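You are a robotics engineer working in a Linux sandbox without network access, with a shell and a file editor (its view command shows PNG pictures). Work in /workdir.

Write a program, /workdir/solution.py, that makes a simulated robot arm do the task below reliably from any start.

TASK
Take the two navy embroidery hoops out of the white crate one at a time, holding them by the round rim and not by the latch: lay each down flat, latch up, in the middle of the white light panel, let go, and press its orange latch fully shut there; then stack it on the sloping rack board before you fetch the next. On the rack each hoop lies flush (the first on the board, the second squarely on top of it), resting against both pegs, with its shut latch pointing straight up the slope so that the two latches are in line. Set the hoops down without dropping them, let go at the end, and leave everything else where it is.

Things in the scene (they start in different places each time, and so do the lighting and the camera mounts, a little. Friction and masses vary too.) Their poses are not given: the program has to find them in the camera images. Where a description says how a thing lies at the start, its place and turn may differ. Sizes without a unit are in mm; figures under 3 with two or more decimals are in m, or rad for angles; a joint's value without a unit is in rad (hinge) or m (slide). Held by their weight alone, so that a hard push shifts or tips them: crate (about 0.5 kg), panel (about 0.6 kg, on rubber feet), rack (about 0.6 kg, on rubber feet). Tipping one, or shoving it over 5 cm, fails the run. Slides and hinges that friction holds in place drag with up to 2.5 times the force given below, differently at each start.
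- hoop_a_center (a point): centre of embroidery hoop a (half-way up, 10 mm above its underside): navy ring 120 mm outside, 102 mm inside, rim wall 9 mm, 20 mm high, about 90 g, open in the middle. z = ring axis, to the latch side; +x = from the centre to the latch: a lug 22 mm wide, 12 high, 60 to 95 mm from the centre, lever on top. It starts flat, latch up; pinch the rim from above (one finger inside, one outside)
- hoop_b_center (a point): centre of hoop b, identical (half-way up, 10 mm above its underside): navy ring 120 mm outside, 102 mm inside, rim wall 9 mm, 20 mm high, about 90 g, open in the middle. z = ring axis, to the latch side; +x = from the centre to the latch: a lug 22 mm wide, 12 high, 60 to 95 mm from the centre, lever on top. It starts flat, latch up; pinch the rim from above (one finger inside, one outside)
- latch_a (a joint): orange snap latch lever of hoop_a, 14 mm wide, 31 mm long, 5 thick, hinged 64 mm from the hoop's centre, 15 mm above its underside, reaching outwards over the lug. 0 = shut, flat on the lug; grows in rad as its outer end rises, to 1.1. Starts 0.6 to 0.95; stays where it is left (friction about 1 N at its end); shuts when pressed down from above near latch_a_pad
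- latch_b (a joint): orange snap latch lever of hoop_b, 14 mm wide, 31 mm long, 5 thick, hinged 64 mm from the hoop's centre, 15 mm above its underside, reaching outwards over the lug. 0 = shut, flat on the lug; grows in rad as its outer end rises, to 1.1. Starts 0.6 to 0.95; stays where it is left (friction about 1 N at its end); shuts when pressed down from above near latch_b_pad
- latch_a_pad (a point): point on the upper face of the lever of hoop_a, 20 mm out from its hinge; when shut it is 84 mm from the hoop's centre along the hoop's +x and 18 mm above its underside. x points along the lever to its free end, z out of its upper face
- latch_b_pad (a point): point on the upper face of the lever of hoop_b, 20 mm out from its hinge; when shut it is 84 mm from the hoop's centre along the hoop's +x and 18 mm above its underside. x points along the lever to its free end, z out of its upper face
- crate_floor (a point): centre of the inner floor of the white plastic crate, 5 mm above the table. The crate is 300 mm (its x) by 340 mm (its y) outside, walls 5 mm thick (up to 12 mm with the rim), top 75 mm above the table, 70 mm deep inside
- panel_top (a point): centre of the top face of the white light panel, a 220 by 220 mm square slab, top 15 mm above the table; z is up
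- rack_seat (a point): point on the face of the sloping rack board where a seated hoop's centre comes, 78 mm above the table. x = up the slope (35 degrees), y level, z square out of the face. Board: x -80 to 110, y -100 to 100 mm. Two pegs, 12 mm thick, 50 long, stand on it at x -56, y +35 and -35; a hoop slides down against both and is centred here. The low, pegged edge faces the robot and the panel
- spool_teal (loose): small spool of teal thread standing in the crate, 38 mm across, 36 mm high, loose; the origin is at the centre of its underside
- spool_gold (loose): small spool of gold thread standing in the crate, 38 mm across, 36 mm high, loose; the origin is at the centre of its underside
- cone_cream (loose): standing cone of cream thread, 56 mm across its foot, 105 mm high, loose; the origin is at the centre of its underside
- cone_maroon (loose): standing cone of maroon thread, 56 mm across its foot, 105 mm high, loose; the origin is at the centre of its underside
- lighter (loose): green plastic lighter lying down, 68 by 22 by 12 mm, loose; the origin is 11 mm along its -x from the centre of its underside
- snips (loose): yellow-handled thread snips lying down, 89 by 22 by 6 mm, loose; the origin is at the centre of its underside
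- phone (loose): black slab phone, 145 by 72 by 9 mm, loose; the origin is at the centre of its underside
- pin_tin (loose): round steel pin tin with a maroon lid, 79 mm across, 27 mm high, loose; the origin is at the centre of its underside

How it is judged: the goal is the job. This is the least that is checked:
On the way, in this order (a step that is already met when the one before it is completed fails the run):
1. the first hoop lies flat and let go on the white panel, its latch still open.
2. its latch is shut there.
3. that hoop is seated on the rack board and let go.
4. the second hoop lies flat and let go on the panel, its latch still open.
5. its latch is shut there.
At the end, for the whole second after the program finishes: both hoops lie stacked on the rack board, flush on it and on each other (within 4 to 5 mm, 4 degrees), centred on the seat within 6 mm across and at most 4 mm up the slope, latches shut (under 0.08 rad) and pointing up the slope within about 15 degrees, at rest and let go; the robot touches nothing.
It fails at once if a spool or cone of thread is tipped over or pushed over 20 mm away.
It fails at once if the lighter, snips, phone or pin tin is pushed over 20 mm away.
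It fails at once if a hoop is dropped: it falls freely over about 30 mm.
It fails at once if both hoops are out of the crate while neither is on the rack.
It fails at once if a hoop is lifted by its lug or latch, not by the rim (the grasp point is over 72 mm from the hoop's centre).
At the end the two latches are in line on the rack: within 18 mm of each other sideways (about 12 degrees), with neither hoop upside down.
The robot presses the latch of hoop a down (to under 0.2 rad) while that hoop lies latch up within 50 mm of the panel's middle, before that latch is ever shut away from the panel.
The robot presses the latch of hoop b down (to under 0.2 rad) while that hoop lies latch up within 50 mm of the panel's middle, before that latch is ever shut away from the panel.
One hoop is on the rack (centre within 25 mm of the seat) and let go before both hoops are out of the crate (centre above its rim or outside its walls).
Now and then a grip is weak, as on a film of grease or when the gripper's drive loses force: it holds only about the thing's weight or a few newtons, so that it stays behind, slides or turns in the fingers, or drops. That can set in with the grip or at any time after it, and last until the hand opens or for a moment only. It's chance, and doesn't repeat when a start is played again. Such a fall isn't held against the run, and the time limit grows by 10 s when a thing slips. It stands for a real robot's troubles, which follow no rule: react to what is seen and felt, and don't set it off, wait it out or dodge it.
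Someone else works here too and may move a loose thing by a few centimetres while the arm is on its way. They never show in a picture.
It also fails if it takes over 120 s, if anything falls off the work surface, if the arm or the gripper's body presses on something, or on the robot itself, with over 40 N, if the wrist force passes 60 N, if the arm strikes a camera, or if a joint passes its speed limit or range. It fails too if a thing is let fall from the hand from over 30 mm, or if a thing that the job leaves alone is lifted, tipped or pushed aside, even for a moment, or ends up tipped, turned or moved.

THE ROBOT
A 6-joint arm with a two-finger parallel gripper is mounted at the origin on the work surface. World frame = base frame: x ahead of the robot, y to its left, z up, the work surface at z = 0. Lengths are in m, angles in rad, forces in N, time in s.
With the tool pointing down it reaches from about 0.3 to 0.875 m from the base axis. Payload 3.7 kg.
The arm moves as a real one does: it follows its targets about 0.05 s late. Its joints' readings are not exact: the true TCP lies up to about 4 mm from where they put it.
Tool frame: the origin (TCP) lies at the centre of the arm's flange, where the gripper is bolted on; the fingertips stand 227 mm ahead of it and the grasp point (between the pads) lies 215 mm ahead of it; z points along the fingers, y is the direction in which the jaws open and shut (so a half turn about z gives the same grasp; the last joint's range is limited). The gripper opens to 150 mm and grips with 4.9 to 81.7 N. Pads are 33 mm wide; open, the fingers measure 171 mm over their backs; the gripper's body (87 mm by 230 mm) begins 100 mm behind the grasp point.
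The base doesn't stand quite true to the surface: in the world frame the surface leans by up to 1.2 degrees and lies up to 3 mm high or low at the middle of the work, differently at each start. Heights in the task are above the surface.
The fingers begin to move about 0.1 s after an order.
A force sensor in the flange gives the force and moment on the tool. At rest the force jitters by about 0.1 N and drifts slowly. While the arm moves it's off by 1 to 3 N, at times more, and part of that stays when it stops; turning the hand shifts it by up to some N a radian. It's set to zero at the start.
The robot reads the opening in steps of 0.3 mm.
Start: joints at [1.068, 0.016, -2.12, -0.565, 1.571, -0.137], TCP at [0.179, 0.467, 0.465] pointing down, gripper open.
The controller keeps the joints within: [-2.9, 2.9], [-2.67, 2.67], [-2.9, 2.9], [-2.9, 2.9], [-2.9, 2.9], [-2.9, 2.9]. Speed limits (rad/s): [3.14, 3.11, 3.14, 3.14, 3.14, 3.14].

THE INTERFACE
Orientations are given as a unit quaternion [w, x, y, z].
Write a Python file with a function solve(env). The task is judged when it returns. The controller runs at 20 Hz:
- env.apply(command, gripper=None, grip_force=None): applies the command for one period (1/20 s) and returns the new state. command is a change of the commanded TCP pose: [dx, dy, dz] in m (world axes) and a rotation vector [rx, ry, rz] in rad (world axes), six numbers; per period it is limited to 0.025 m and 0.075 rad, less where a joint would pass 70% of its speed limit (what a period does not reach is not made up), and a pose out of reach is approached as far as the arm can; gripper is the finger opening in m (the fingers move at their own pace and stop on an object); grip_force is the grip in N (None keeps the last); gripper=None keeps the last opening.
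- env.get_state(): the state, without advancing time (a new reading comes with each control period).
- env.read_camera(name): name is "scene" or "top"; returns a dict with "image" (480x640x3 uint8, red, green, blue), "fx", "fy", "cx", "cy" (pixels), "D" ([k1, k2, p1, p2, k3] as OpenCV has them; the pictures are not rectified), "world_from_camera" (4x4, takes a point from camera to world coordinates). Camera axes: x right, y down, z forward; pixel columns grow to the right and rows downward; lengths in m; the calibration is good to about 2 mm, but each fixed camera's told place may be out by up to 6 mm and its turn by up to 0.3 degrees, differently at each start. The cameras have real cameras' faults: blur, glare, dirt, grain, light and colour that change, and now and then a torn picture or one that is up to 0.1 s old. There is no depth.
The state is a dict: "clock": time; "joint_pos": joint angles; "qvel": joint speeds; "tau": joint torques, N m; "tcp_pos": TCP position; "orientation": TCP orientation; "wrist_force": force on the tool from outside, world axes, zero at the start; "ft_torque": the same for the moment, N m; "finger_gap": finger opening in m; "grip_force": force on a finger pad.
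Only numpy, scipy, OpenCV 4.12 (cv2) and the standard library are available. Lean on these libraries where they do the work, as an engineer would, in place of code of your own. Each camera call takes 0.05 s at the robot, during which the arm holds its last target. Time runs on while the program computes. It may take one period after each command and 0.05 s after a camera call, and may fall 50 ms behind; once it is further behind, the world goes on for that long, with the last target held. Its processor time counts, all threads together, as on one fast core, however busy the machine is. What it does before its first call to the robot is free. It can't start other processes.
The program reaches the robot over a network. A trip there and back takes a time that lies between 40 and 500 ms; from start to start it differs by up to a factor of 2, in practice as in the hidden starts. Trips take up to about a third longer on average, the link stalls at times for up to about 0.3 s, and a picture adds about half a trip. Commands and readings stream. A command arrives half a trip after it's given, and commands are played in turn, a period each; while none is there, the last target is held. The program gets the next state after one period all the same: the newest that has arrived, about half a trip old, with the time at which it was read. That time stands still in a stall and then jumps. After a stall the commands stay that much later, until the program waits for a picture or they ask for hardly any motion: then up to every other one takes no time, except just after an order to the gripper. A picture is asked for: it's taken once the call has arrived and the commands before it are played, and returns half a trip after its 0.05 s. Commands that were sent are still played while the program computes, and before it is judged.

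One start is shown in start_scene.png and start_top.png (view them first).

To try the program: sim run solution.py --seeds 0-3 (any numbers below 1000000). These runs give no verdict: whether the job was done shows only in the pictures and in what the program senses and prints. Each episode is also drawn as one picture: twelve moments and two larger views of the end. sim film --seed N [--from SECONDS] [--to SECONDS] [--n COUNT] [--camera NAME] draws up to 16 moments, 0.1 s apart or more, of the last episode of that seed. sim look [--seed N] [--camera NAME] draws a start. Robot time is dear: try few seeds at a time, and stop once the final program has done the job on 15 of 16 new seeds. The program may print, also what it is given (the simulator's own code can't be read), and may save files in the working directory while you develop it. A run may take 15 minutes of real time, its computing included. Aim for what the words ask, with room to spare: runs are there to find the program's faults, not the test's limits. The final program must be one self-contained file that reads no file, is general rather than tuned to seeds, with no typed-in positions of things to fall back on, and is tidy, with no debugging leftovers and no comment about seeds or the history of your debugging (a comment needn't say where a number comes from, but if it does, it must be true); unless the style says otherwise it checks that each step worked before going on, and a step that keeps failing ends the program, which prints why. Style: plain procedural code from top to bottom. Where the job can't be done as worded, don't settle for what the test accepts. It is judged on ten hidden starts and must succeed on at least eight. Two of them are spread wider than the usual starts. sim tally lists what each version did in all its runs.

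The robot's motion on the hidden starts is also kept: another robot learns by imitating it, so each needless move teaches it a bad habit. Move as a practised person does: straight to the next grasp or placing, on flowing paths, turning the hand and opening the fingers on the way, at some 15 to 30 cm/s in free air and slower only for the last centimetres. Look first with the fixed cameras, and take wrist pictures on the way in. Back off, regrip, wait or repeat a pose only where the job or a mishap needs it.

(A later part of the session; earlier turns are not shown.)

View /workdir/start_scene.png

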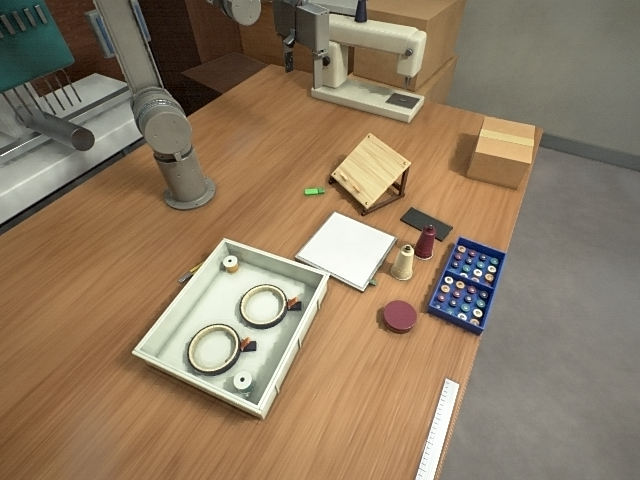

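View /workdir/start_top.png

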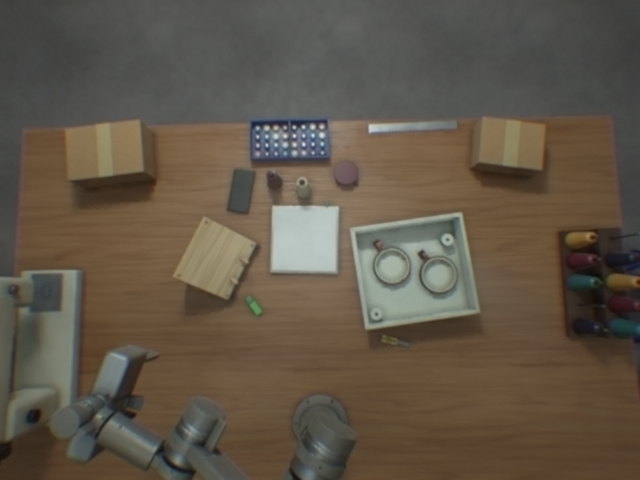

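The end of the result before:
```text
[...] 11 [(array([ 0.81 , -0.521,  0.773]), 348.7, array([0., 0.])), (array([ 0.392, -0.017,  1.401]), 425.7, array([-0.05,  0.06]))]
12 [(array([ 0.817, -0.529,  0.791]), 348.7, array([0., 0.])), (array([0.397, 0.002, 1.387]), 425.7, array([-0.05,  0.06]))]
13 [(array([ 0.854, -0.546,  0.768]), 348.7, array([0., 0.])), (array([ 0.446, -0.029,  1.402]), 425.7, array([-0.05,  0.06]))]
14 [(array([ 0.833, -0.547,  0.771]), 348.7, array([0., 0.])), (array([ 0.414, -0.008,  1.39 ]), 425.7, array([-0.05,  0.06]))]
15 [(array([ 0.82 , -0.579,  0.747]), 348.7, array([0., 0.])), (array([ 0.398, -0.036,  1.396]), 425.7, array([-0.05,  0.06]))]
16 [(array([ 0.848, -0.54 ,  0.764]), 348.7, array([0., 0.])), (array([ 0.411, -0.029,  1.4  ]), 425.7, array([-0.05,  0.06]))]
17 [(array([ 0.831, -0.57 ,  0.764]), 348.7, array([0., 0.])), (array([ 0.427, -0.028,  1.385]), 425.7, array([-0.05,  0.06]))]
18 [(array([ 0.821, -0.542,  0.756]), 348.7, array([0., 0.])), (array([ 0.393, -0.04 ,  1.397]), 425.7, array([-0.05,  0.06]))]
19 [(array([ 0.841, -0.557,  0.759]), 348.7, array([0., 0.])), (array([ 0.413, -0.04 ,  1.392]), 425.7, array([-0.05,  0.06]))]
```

```bash
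cd /workdir; cat > ortho.py <<'E'
import pickle,numpy as np,cv2
def project(c,P):
    T=np.linalg.inv(c['world_from_camera']);p=P@T[:3,:3].T+T[:3,3]
    x,y=p[...,0]/p[...,2],p[...,1]/p[...,2];r=x*x+y*y;k=1+c['D'][0]*r+c['D'][1]*r*r
    return np.stack([c['fx']*x*k+c['cx'],c['fy']*y*k+c['cy']],-1)
def ortho(c,z,res=0.002,x=(0.85,0.25),y=(0.55,-0.6)):
    X,Y=np.meshgrid(np.arange(x[0],x[1],-res),np.arange(y[0],y[1],-res),indexing='ij')
    uv=project(c,np.stack([X,Y,0*X+z],-1)).astype(np.float32)
    return cv2.remap(c['image'][...,::-1].copy(),uv[...,0],uv[...,1],cv2.INTER_CUBIC)
if __name__=="__main__":
  for k in range(2):
    im=[ortho(pickle.load(open('data/s%d.pkl'%s,'rb'))['top'],0.02) for s in [0]+list(range(8,20))]
    cv2.imwrite('m1.png',np.vstack([np.hstack(im[i:i+3]) for i in (1,4,7,10)]))
    im=[pickle.load(open('data/s%d.pkl'%s,'rb'))['scene']['image'][80:480,100:500,::-1] for s in range(8,20)]
    cv2.imwrite('m2.png',np.vstack([np.hstack(im[i:i+4]) for i in (0,4,8)]))
E
python3 ortho.py
```

View /workdir/m1.png

View /workdir/m2.png

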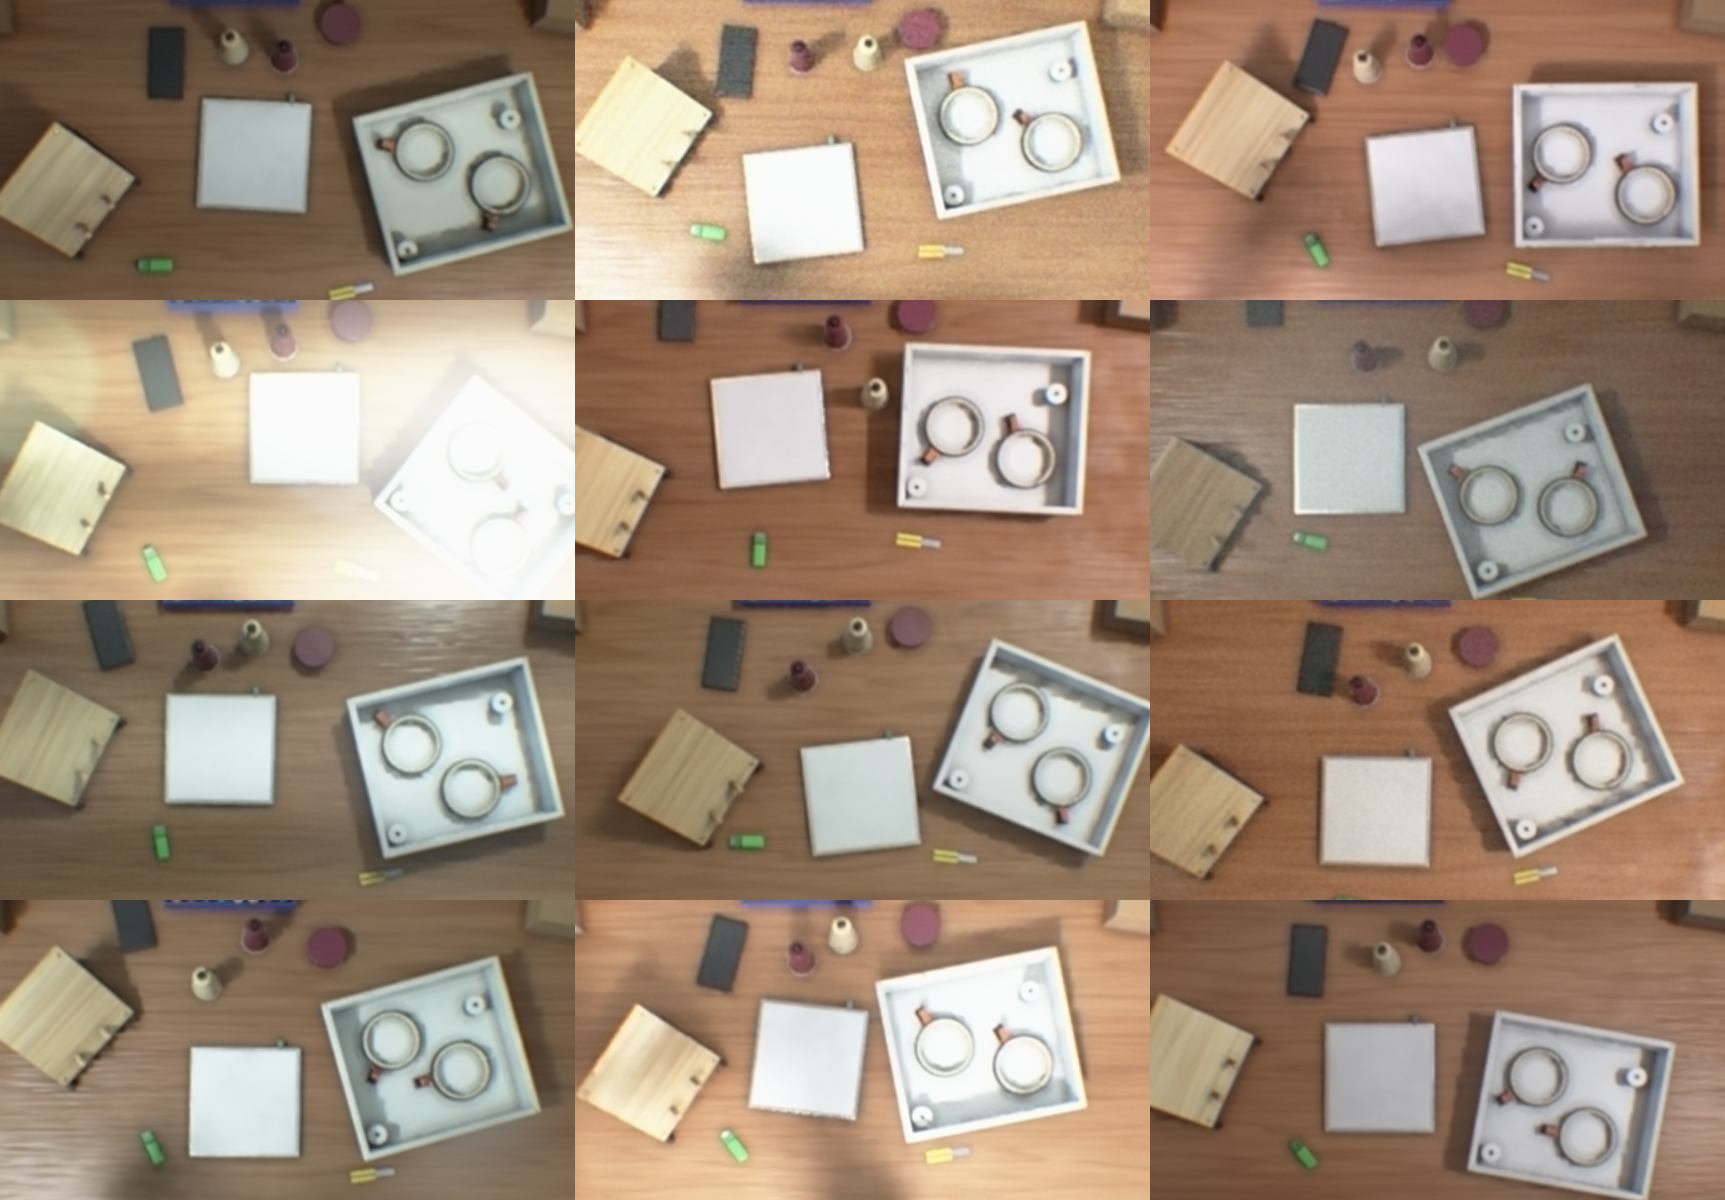

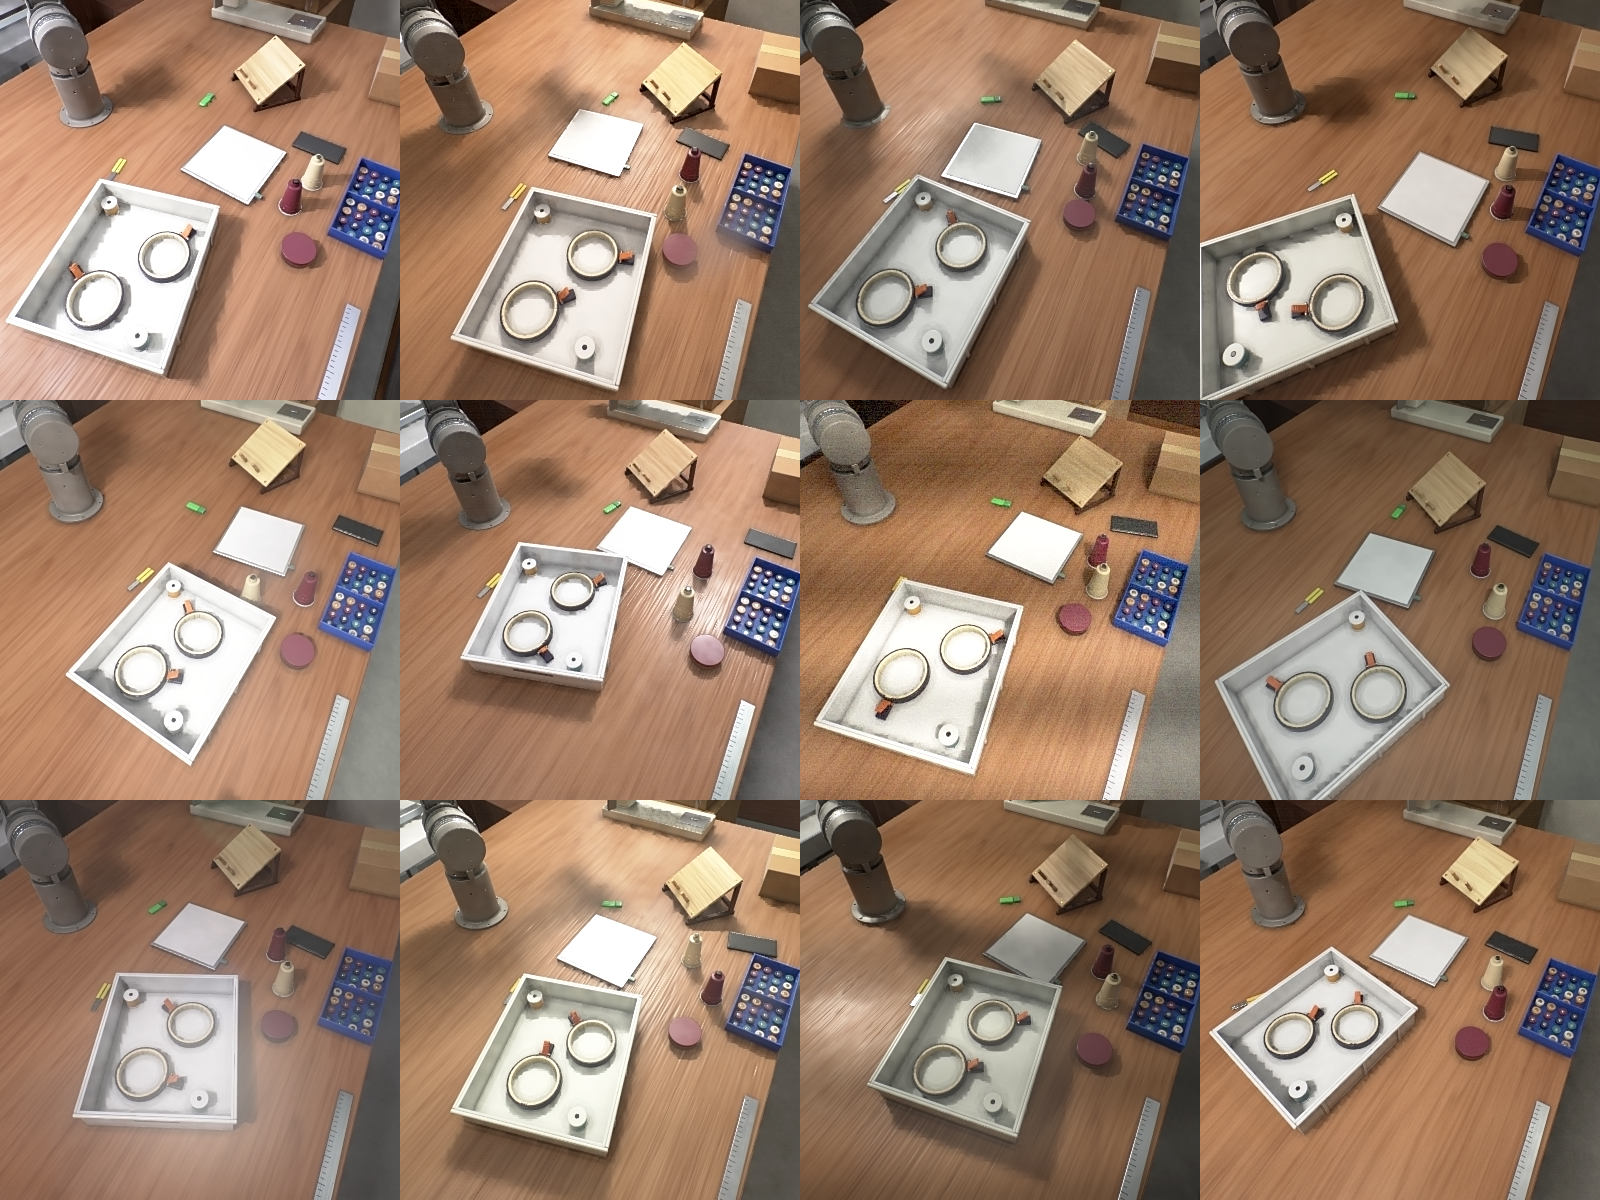

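```bash
cd /workdir; python3 -c "
import pickle,cv2,numpy as np
L=lambda s,n:pickle.load(open('data/s%d.pkl'%s,'rb'))[n]['image'][...,::-1]
z=lambda im,x,y,w,h,f:cv2.resize(im[y:y+h,x:x+w],None,fx=f,fy=f,interpolation=cv2.INTER_CUBIC)
a=np.hstack([z(L(1,'scene'),335,105,100,90,5),z(L(3,'scene'),335,100,100,90,5),z(L(7,'scene'),310,120,100,90,5)])
b=np.hstack([z(L(1,'scene'),225,305,100,90,5),z(L(3,'scene'),180,270,100,90,5),z(L(7,'scene'),250,295,100,90,5)])
c=np.hstack([z(L(1,'scene'),298,185,100,90,5),z(L(3,'scene'),280,165,100,90,5),z(L(1,'scene'),235,0,100,90,5)])
cv2.imwrite('z1.png',np.vstack([a,b,c]))"
```

View /workdir/z1.png

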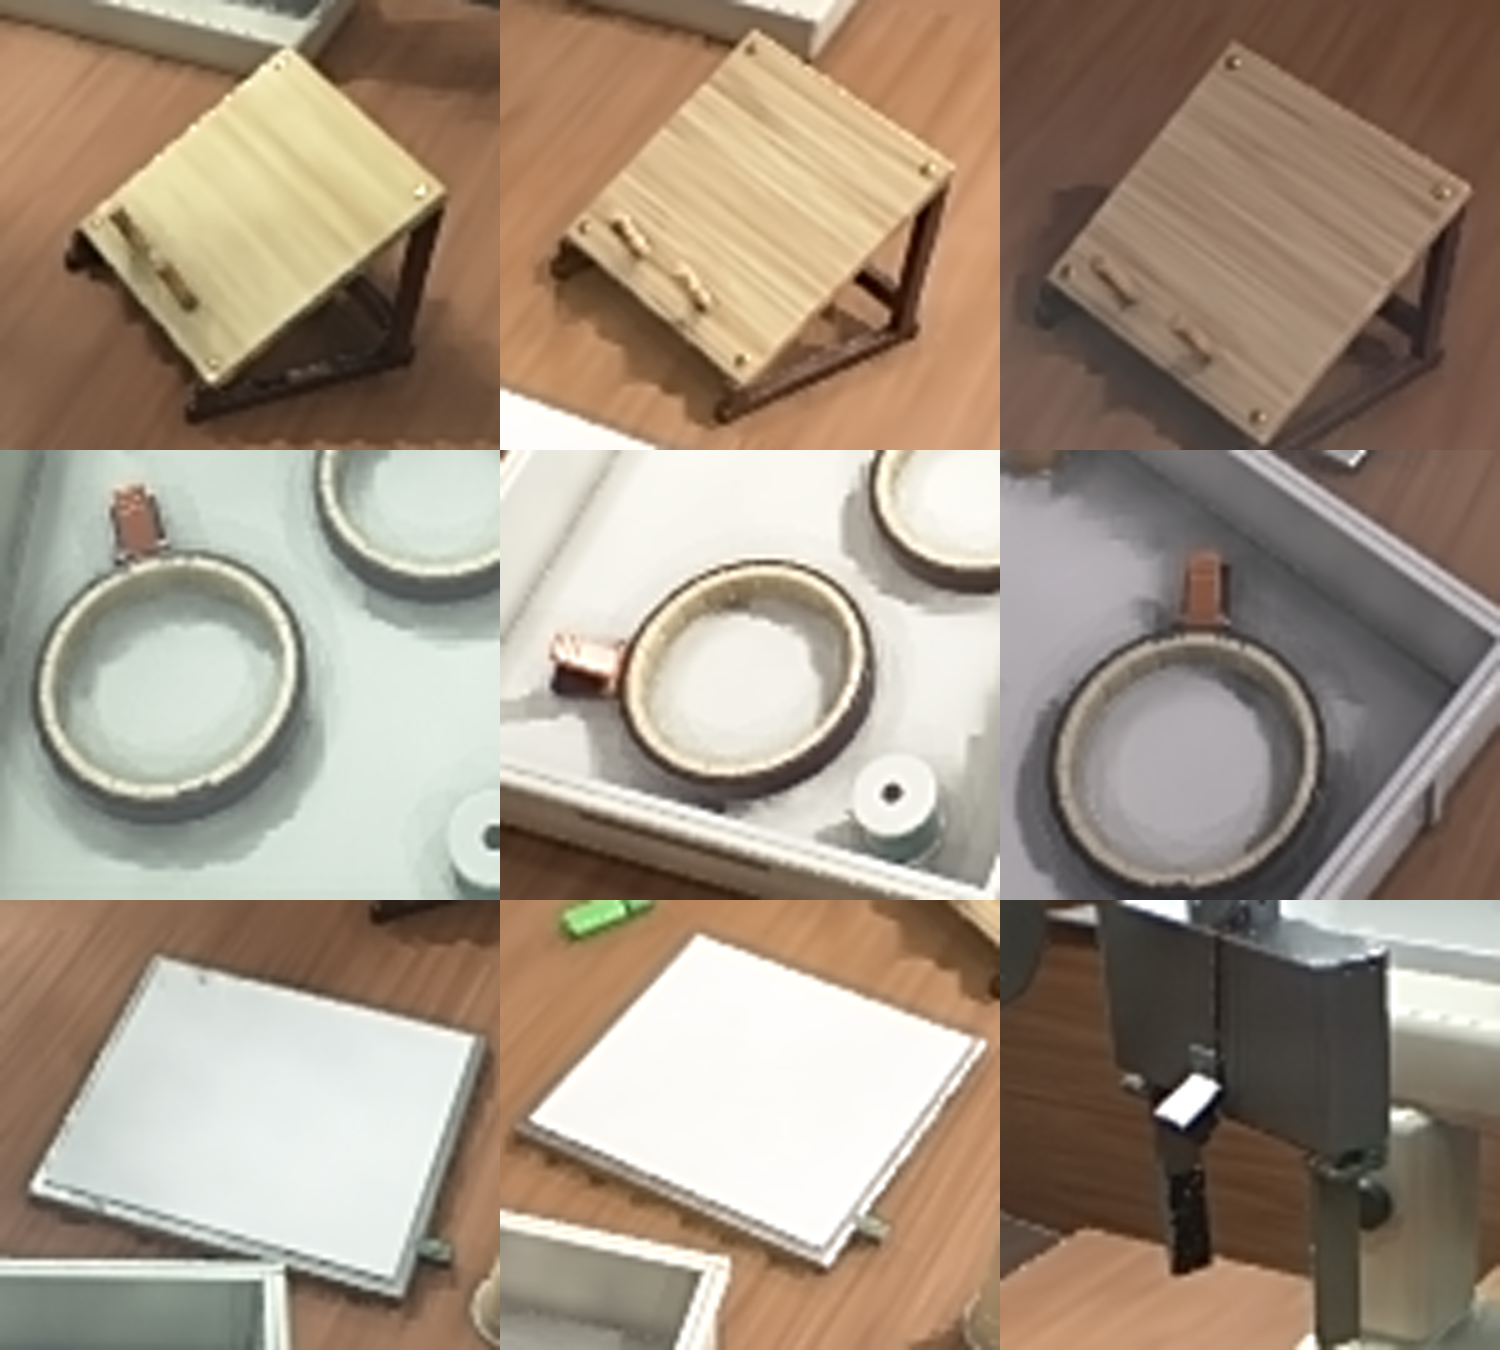

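```bash
cd /workdir; cat > vis.py <<'E'
import cv2
import numpy as np
from scipy.optimize import least_squares, minimize
from scipy.spatial.transform import Rotation

cv2.setNumThreads(1)
SLOPE = np.radians(35)
UP = np.array([0.0, 0.0, 1.0])
WHITE, YELLOW, LIGHT = range(3)

def rot(v):
    return cv2.Rodrigues(np.array(v, float))[0]

def pose(p, R=np.eye(3)):
    T = np.eye(4)
    T[:3, :3], T[:3, 3] = R, p
    return T

def flat(x, y, yaw, z=0.0):
    return pose([x, y, z], rot([0, 0, yaw]))

def carry(T, pts):
    return pts @ T[:3, :3].T + T[:3, 3]

def rectangle(x0, x1, half, count):
    s = (np.arange(count) + 0.5) / count
    xs, ys, one = x0 + (x1 - x0) * s, half * (2 * s - 1), np.ones(count)
    pts = np.vstack([np.c_[xs, half * one], np.c_[xs, -half * one], np.c_[x0 * one, ys], np.c_[x1 * one, ys]])
    return pts, np.repeat([[0, 1], [0, -1], [-1, 0], [1, 0]], count, axis=0)

def circle(radius, count, gap=0.0):
    a = np.linspace(gap, 2 * np.pi - gap, count, endpoint=gap > 0)
    n = np.c_[np.cos(a), np.sin(a)]
    return radius * n, n

def outline(shape, top, depth, channel, sign, frame=np.eye(4)):
    pts, normals = shape
    n = len(pts)
    R = frame[:3, :3]
    return dict(p=carry(frame, np.c_[pts, np.full(n, top)]), n=np.c_[normals, np.zeros(n)] @ R.T,
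                along=np.c_[-normals[:, 1], normals[:, 0], np.zeros(n)] @ R.T,
                drop=np.tile(-depth * R[:, 2], (n, 1)), channel=np.full(n, channel), sign=np.full(n, sign))

def join(*parts):
    return {k: np.concatenate([p[k] for p in parts]) for k in parts[0]}

SEAT = pose([0, 0, 0.078], rot([0, -SLOPE, 0]))
def panel_model(n, h=0.110, d=0.012): return outline(rectangle(-h, h, h, n), 0.015, d, WHITE, 1)
def crate_model(n, g=0.007): return outline(rectangle(-0.15-g, 0.15+g, 0.17+g, n), 0.075, 0.07, WHITE, 1)
def rack_model(n, d=0.008,g=0): return outline(rectangle(-0.08-g, 0.11+g, 0.1+g, n), 0.0, d, YELLOW, 1, SEAT)
def ring_model(n, r=0.056): return join(outline(circle(r, n), 0.02, 0, LIGHT, 1), outline(circle(0.06, n), 0.02, 0.02, LIGHT, -1))
def latch_model(angle):
    hinge = pose([0.064, 0, 0.015], rot([0, -angle, 0]))
    return join(outline(rectangle(0, 0.031, 0.007, 5), 0.003, 0.005, YELLOW, -1, hinge),
                outline(rectangle(0.062, 0.095, 0.011, 3), 0.012, 0.012, LIGHT, -1))

def prepare(shot):
    r, g, b = cv2.split(cv2.GaussianBlur(shot["image"].astype(np.float32), (0, 0), 0.7) + 20)
    grads = []
    for channel, floor in ((cv2.log(b / r), 0.004), (cv2.log(g / r), 0.003), (cv2.log(r + g + b), 0.006)):
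        gx, gy = (cv2.Sobel(channel, cv2.CV_32F, *d, scale=1 / 8) for d in ((1, 0), (0, 1)))
        scale = cv2.sqrt(cv2.blur(gx * gx + gy * gy, (15, 15))) + floor
        grads.append(cv2.merge([gx / scale, gy / scale]))
    return dict(shot, grad=np.vstack(grads), told=shot["world_from_camera"])

def project(view, pts):
    T = view["world_from_camera"]
    p = (pts - T[:3, 3]) @ T[:3, :3]
    xy = p[..., :2] / p[..., 2:]
    r2 = (xy * xy).sum(-1, keepdims=True)
    return xy * (1 + r2 * (view["D"][0] + r2 * view["D"][1])) * (view["fx"], view["fy"]) + (view["cx"], view["cy"])

def silhouette(view, model, T):
    eye = (view["world_from_camera"][:3, 3] - T[:3, 3]) @ T[:3, :3] - model["p"]
    facing = (eye * model["n"]).sum(1) > 0
    above = (eye * model["drop"]).sum(1) <= 0
    return model["p"] + model["drop"] * (facing == above)[:, None], np.where(above, 1, -1)

def edge_scores(view, model, T):
    p, side = silhouette(view, model, T)
    a, b = project(view, carry(T, np.stack([p, p + 0.001 * model["along"]])))
    t = b - a
    t *= (side * model["sign"] / np.hypot(*t.T))[:, None]
    g = sample(view, a, model["channel"])
    return g[:, 0] * t[:, 1] - g[:, 1] * t[:, 0]

def sample(view, uv, channel):
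    h = view["image"].shape[0]
    u = uv[..., 0].astype(np.float32)
    v = (np.clip(uv[..., 1], 0, h - 1) + h * channel).astype(np.float32)
    return cv2.remap(view["grad"], np.atleast_2d(u), np.atleast_2d(v), cv2.INTER_CUBIC).reshape(u.shape + (2,))

def score_maps(view, model, yaws, xs, ys, table):
    """score of the model for each yaw and cell"""
    step = xs[1] - xs[0]
    pad = int(np.hypot(*model["p"][:, :2].T).max() / step) + 3
    X, Y = np.meshgrid(xs[0] + step * np.arange(-pad, len(xs) + pad), ys[0] + step * np.arange(-pad, len(ys) + pad), indexing="ij")
    slices = {}
    maps = np.zeros((len(yaws), len(xs), len(ys)), np.float32)
    for acc, yaw in zip(maps, yaws):
        T = flat(xs.mean(), ys.mean(), yaw)
        p, _ = silhouette(view, model, T)
        p = p @ T[:3, :3].T
        a, b = project(view, np.stack([p, p + 0.001 * model["along"] @ T[:3, :3].T]) + T[:3, 3])
        t = (b - a) * (model["sign"] / np.hypot(*(b - a).T))[:, None]
        for (x, y, z), (tx, ty), channel in zip(p, t, model["channel"]):
            key = round(z / 0.006), channel
            if key not in slices:
                uv = project(view, carry(table, np.dstack([X, Y, np.full_like(X, key[0] * 0.006)])))
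                slices[key] = cv2.split(np.clip(sample(view, uv, channel), -1.5, 1.5))
            i, j = pad + round(x / step), pad + round(y / step)
            gx, gy = (g[i:i + len(xs), j:j + len(ys)] for g in slices[key])
            acc += cv2.addWeighted(gx, ty, gy, -tx, 0)
    return maps / len(model["p"])

def search(views, model, yaws, xs, ys, table):
    total = 0
    for view in views:
        maps = score_maps(view, model, yaws, xs, ys, table)
        total = total + np.array([cv2.dilate(m, np.ones((3, 3))) + 0.1*m for m in maps]) / len(views)
    return total

def climb(score, start, steps):
    start, steps = np.array(start, float), np.array(steps, float)
    n = len(start)
    fit = minimize(lambda d: -score(start + d * steps), np.zeros(n), method="Nelder-Mead",
                   options=dict(initial_simplex=np.vstack([np.zeros(n), np.eye(n)]) - 1 / (n + 1), xatol=0.05, fatol=1, maxfev=60*n))
    return start + fit.x * steps, -fit.fun

def fit(view, model, start, table, turn=True):
    f = lambda q: edge_scores(view, model, table @ flat(q[0], q[1], q[2] if turn else 0)).mean()
    offs = np.arange(-2, 3) * 0.004
    best = max(([start[0] + a, start[1] + b, start[2]] for a in offs for b in offs), key=f)
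    q, s = climb(f, best[:2 + turn], [0.003, 0.003, 0.04][:2 + turn])
    return np.r_[q, 0][:3], s
E
cat > t1.py <<'E'
import pickle,time,sys
from vis import *
np.set_printoptions(precision=3,suppress=True,linewidth=200)
xs,ys=np.arange(0.25,0.85,0.006),np.arange(-0.62,0.62,0.006)
I=np.eye(4); res={}; tiles=[]
for s in range(20):
    d=pickle.load(open('data/s%d.pkl'%s,'rb')); t0=time.process_time()
    V=[prepare(d[n]) for n in('scene','top')]; out={}; line=''
    for name,mk,yaws in(('panel',panel_model,np.radians(np.arange(-45,45,5))),('crate',crate_model,np.radians(np.arange(-90,90,3))),('rack',rack_model,np.radians(np.arange(-20,140,5))),('ring',lambda n:ring_model(n*3),[0])):
        m=search(V,mk(6),yaws,xs,ys,I)
        for k in range(2 if name=='ring' else 1):
            a,i,j=np.unravel_index(m.argmax(),m.shape); top=m.max()
            m[:,max(i-10,0):i+11,max(j-10,0):j+11]=0
            f=[fit(v,mk(24),[xs[i],ys[j],yaws[a]],I,name!='ring') for v in V]
            out[name+str(k)]=(mk(24),f)
            line+='| %s %.2f/%.2f s %.1f %.1f d %5.1f %5.1f %4.1f '%(name[:2],top,m.max(),f[0][1],f[1][1],*((f[0][0]-f[1][0])*[1e3,1e3,57.3]))
    print(s,'%.2f'%(time.process_time()-t0),line)
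    res[s]={k:v[1] for k,v in out.items()}
pickle.dump(res,open('fits.pkl','wb'))
for s in res: print(s,[res[s][k][0][0]*[1,1,57.3] for k in('panel0','crate0','rack0')])
E
OMP_NUM_THREADS=1 python3 t1.py
```

```text
0 0.34 | pa nan/nan s 0.1 -0.0 d -18.4  16.3 -0.2 | cr nan/nan s -0.0 0.1 d   4.3 -15.1 -1.2 | ra nan/nan s 0.1 0.2 d  -9.3 -18.9 -6.9 | ri 0.68/0.49 s 1.3 1.0 d -11.7   2.6  0.0 | ri 0.49/0.33 s 1.6 1.1 d -11.5   1.6  0.0 
1 0.31 | pa 1.58/0.81 s 1.8 1.8 d   7.7  -7.5 -0.1 | cr 1.34/0.89 s 1.6 1.8 d   6.0 -12.4 -0.2 | ra 1.50/0.75 s 1.7 1.4 d   2.6  -6.7 -0.7 | ri 0.84/0.79 s 1.4 1.0 d   4.6  -8.5  0.0 | ri 0.79/0.26 s 1.6 1.2 d   4.1  -7.8  0.0 
2 0.29 | pa 1.52/0.73 s 1.9 1.9 d  -9.2   4.2  0.5 | cr 1.38/0.71 s 1.4 1.9 d -11.1   5.8  0.0 | ra 1.27/0.77 s 1.4 1.4 d -13.8  12.2 -0.3 | ri 0.88/0.68 s 1.6 1.2 d  -6.6   3.7  0.0 | ri 0.68/0.29 s 1.6 1.0 d  -8.9   4.0  0.0 
3 0.29 | pa 1.48/0.74 s 1.4 1.5 d   5.7   4.9  1.3 | cr 1.55/0.80 s 1.3 1.7 d   4.3   8.2  0.4 | ra 1.26/0.76 s 1.6 1.0 d   0.2   3.6  0.7 | ri 0.90/0.64 s 1.5 0.8 d  -0.8   4.8  0.0 | ri 0.64/0.32 s 1.5 1.1 d   1.5   4.6  0.0 
4 0.30 | pa 1.52/0.69 s 1.5 1.9 d  -2.6   8.7 -0.1 | cr 1.30/0.74 s 1.4 1.9 d  -8.1   7.6 -0.0 | ra 1.53/0.81 s 1.9 1.6 d  -6.1  10.9  0.9 | ri 0.68/0.63 s 1.2 0.9 d  -6.2   5.5  0.0 | ri 0.63/0.26 s 1.5 0.9 d  -5.2   7.0  0.0 
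5 0.30 | pa 1.69/0.79 s 2.2 1.4 d  -2.1   3.7  0.3 | cr 1.55/0.73 s 1.5 1.6 d   3.5  -7.2  0.5 | ra nan/nan s 0.1 0.3 d  14.7  28.4  7.0 | ri 0.88/0.71 s 1.3 1.0 d   1.3  -0.8  0.0 | ri 0.71/0.30 s 1.5 1.1 d   2.2  -2.6  0.0 
6 0.29 | pa 1.56/0.72 s 1.9 1.9 d   4.1   9.4  0.0 | cr 1.43/0.68 s 1.5 1.9 d  -2.7  11.4 -0.0 | ra 1.61/0.84 s 1.8 1.8 d  -2.0  11.6  0.6 | ri 0.81/0.50 s 1.5 1.0 d  -1.2   9.1  0.0 | ri 0.50/0.28 s 1.5 1.0 d  -0.8   8.8  0.0 
7 0.31 | pa 1.48/0.72 s 1.4 1.8 d  -0.6   6.0  0.1 | cr 1.29/0.69 s 1.3 1.9 d  -7.3   3.1 -0.2 | ra 1.30/0.74 s 1.4 1.7 d  -1.6  14.5  0.5 | ri 0.69/0.66 s 1.5 0.9 d  -4.2   4.7  0.0 | ri 0.66/0.29 s 1.7 1.0 d  -2.3   4.1  0.0 
8 0.31 | pa nan/nan s 0.1 0.2 d   0.1 -37.7 -3.1 | cr nan/nan s 0.2 0.2 d  -8.2  11.9 -1.3 | ra nan/nan s 0.3 0.1 d  10.0   0.7  7.4 | ri 0.74/0.73 s 1.5 0.9 d   4.7   2.9  0.0 | ri 0.73/0.26 s 1.5 0.7 d   4.3   3.8  0.0 
9 0.31 | pa nan/nan s 0.2 0.2 d  10.4  -3.0 -1.8 | cr nan/nan s -0.0 0.2 d -12.3   9.6  1.3 | ra nan/nan s 0.2 0.1 d -12.3   5.8 -8.0 | ri 0.74/0.66 s 1.7 1.2 d -12.8   5.1  0.0 | ri 0.66/0.29 s 1.4 1.0 d -12.7   5.0  0.0 
10 0.29 | pa 1.60/0.78 s 2.1 1.8 d   1.4   8.7 -0.1 | cr 1.39/0.79 s 1.7 1.9 d  -1.8   4.7 -0.1 | ra 1.52/0.76 s 1.7 1.7 d  -2.1  13.3 -0.3 | ri 0.79/0.48 s 1.4 0.9 d   1.1   6.8  0.0 | ri 0.48/0.26 s 1.6 1.1 d   1.8   5.9  0.0 
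11 0.30 | pa nan/nan s 0.1 0.1 d -17.8  17.8 12.8 | cr nan/nan s 0.2 0.2 d  -8.6   1.8 -6.2 | ra nan/nan s 0.1 0.0 d   6.2   1.1  9.9 | ri 0.54/0.39 s 1.5 0.5 d   0.9   0.1  0.0 | ri 0.39/0.26 s 1.0 0.3 d  -2.5  -1.2  0.0 
12 0.30 | pa 1.51/0.89 s 1.6 1.8 d   3.7  -5.3  0.7 | cr 1.43/0.78 s 1.4 1.9 d   2.7   1.2  0.1 | ra 1.38/0.70 s 1.4 1.7 d   6.1 -16.4 -0.8 | ri 0.75/0.59 s 1.6 0.8 d  -0.2  -1.7  0.0 | ri 0.59/0.26 s 1.5 0.6 d  -0.1  -0.7  0.0 
13 0.30 | pa nan/nan s 0.2 0.3 d  -0.1 -13.2  1.8 | cr nan/nan s 0.2 0.2 d -13.4  -9.5 -0.2 | ra nan/nan s 0.1 0.1 d  30.0  21.8 -7.4 | ri 0.73/0.73 s 1.4 0.7 d  -9.3   1.4  0.0 | ri 0.73/0.30 s 1.6 1.1 d  -9.3   1.5  0.0 
14 0.31 | pa 1.54/0.72 s 1.6 1.7 d  -0.5   5.0  0.4 | cr 1.33/0.70 s 1.5 1.6 d  -4.9   5.3  0.3 | ra 1.51/0.81 s 1.8 1.4 d   2.3   2.2  0.2 | ri 0.60/0.53 s 1.8 0.7 d  -3.4   3.4  0.0 | ri 0.53/0.33 s 1.9 0.9 d  -3.2   3.6  0.0 
15 0.30 | pa 1.53/0.66 s 1.5 1.9 d   1.1  -4.2  0.1 | cr 1.25/0.67 s 1.2 1.7 d   5.6  -8.3  0.2 | ra 1.54/0.70 s 1.9 1.6 d   2.4  -1.7  0.9 | ri 0.88/0.69 s 1.7 0.8 d   1.3  -5.4  0.0 | ri 0.69/0.29 s 1.6 0.9 d   3.5  -5.3  0.0 
16 0.31 | pa 1.61/0.71 s 1.4 1.9 d   5.6  10.8 -0.0 | cr 1.46/0.74 s 1.5 1.7 d   3.3  10.0 -0.0 | ra 1.30/0.74 s 1.4 1.7 d   6.4   6.4 -0.4 | ri 0.82/0.78 s 1.6 0.8 d   3.1  12.8  0.0 | ri 0.78/0.31 s 1.6 0.8 d   2.4  13.5  0.0 
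17 0.30 | pa nan/nan s 0.0 0.0 d -12.6   0.1 -6.0 | cr nan/nan s nan -0.0 d  -5.2  -6.6  0.9 | ra nan/nan s 0.0 0.1 d -16.5  -3.7 11.8 | ri 0.71/0.64 s 1.6 1.2 d  10.1  -5.3  0.0 | ri 0.64/0.27 s 1.2 0.9 d   8.7  -3.8  0.0 
18 0.29 | pa 1.44/0.75 s 1.3 1.7 d   3.0   0.5 -0.4 | cr 1.14/0.65 s 1.0 1.8 d   1.0  14.0  0.3 | ra 1.62/0.69 s 1.8 1.8 d   2.8   1.8 -0.2 | ri 0.96/0.54 s 1.5 1.0 d   0.1   0.8  0.0 | ri 0.54/0.27 s 1.5 1.0 d   1.3   0.3  0.0 
19 0.28 | pa 1.68/0.79 s 1.9 1.9 d -10.7   0.3  0.2 | cr 1.43/0.73 s 1.6 1.8 d  -7.2  -6.8  0.1 | ra 1.55/0.89 s 1.7 1.7 d  -9.4   4.3  1.0 | ri 0.68/0.66 s 1.6 0.8 d  -9.7  -3.8  0.0 | ri 0.66/0.28 s 1.7 0.9 d -10.5  -2.9  0.0 
0 [array([  0.358,   0.056, -44.908]), array([  0.331,  -0.054, -90.137]), array([  0.432,  -0.081, -20.384])]
1 [array([0.581, 0.126, 6.534]), array([ 0.591, -0.256, 26.163]), array([ 0.545,  0.448, 49.214])]
2 [array([0.417, 0.076, 4.253]), array([ 0.533, -0.302, -2.309]), array([ 0.538,  0.38 , 59.305])]
3 [array([ 0.497,  0.16 , -1.148]), array([ 0.459, -0.223, 12.728]), array([ 0.54 ,  0.428, 61.471])]
4 [array([ 0.514,  0.083, -5.295]), array([ 0.46 , -0.249,  1.688]), array([ 0.515,  0.351, 65.399])]
5 [array([ 0.52 ,  0.121, -5.55 ]), array([  0.502,  -0.284, -20.456]), array([  0.472,  -0.089, -12.397])]
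6 [array([0.598, 0.076, 0.21 ]), array([ 0.584, -0.29 ,  7.261]), array([ 0.465,  0.342, 63.715])]
7 [array([ 0.516, -0.036, -6.066]), array([  0.537,  -0.371, -13.062]), array([ 0.537,  0.266, 64.582])]
8 [array([  0.275,  -0.35 , -46.021]), array([  0.249,  -0.493, -90.659]), array([  0.373,  -0.401, -12.465])]
9 [array([  0.317,   0.061, -47.9  ]), array([  0.286,  -0.078, -91.116]), array([  0.375,  -0.105, -25.78 ])]
10 [array([0.48 , 0.009, 6.208]), array([ 0.518, -0.346,  0.502]), array([ 0.571,  0.351, 56.592])]
11 [array([  0.461,  -0.13 , -48.413]), array([  0.405,  -0.242, -89.591]), array([  0.451,  -0.179, -16.671])]
12 [array([0.597, 0.157, 5.774]), array([ 0.588, -0.274, -2.515]), array([ 0.46 ,  0.452, 62.621])]
13 [array([  0.403,   0.131, -49.285]), array([  0.349,   0.036, -88.968]), array([  0.433,   0.018, -19.285])]
14 [array([ 0.552,  0.115, -0.594]), array([ 0.526, -0.341, 13.594]), array([ 0.557,  0.41 , 63.675])]
15 [array([ 0.461, -0.025,  6.509]), array([  0.556,  -0.387, -21.897]), array([ 0.481,  0.288, 56.96 ])]
16 [array([ 0.435,  0.111, -1.423]), array([ 0.559, -0.261, 24.168]), array([ 0.422,  0.438, 52.313])]
17 [array([  0.248,   0.021, -49.471]), array([  0.241,  -0.137, -90.58 ]), array([  0.332,  -0.127, -19.953])]
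18 [array([ 0.536,  0.084, -7.231]), array([ 0.556, -0.24 , 11.422]), array([ 0.49 ,  0.367, 55.792])]
19 [array([ 0.486,  0.092, -0.085]), array([  0.43 ,  -0.287, -10.083]), array([ 0.503,  0.443, 66.227])]
```

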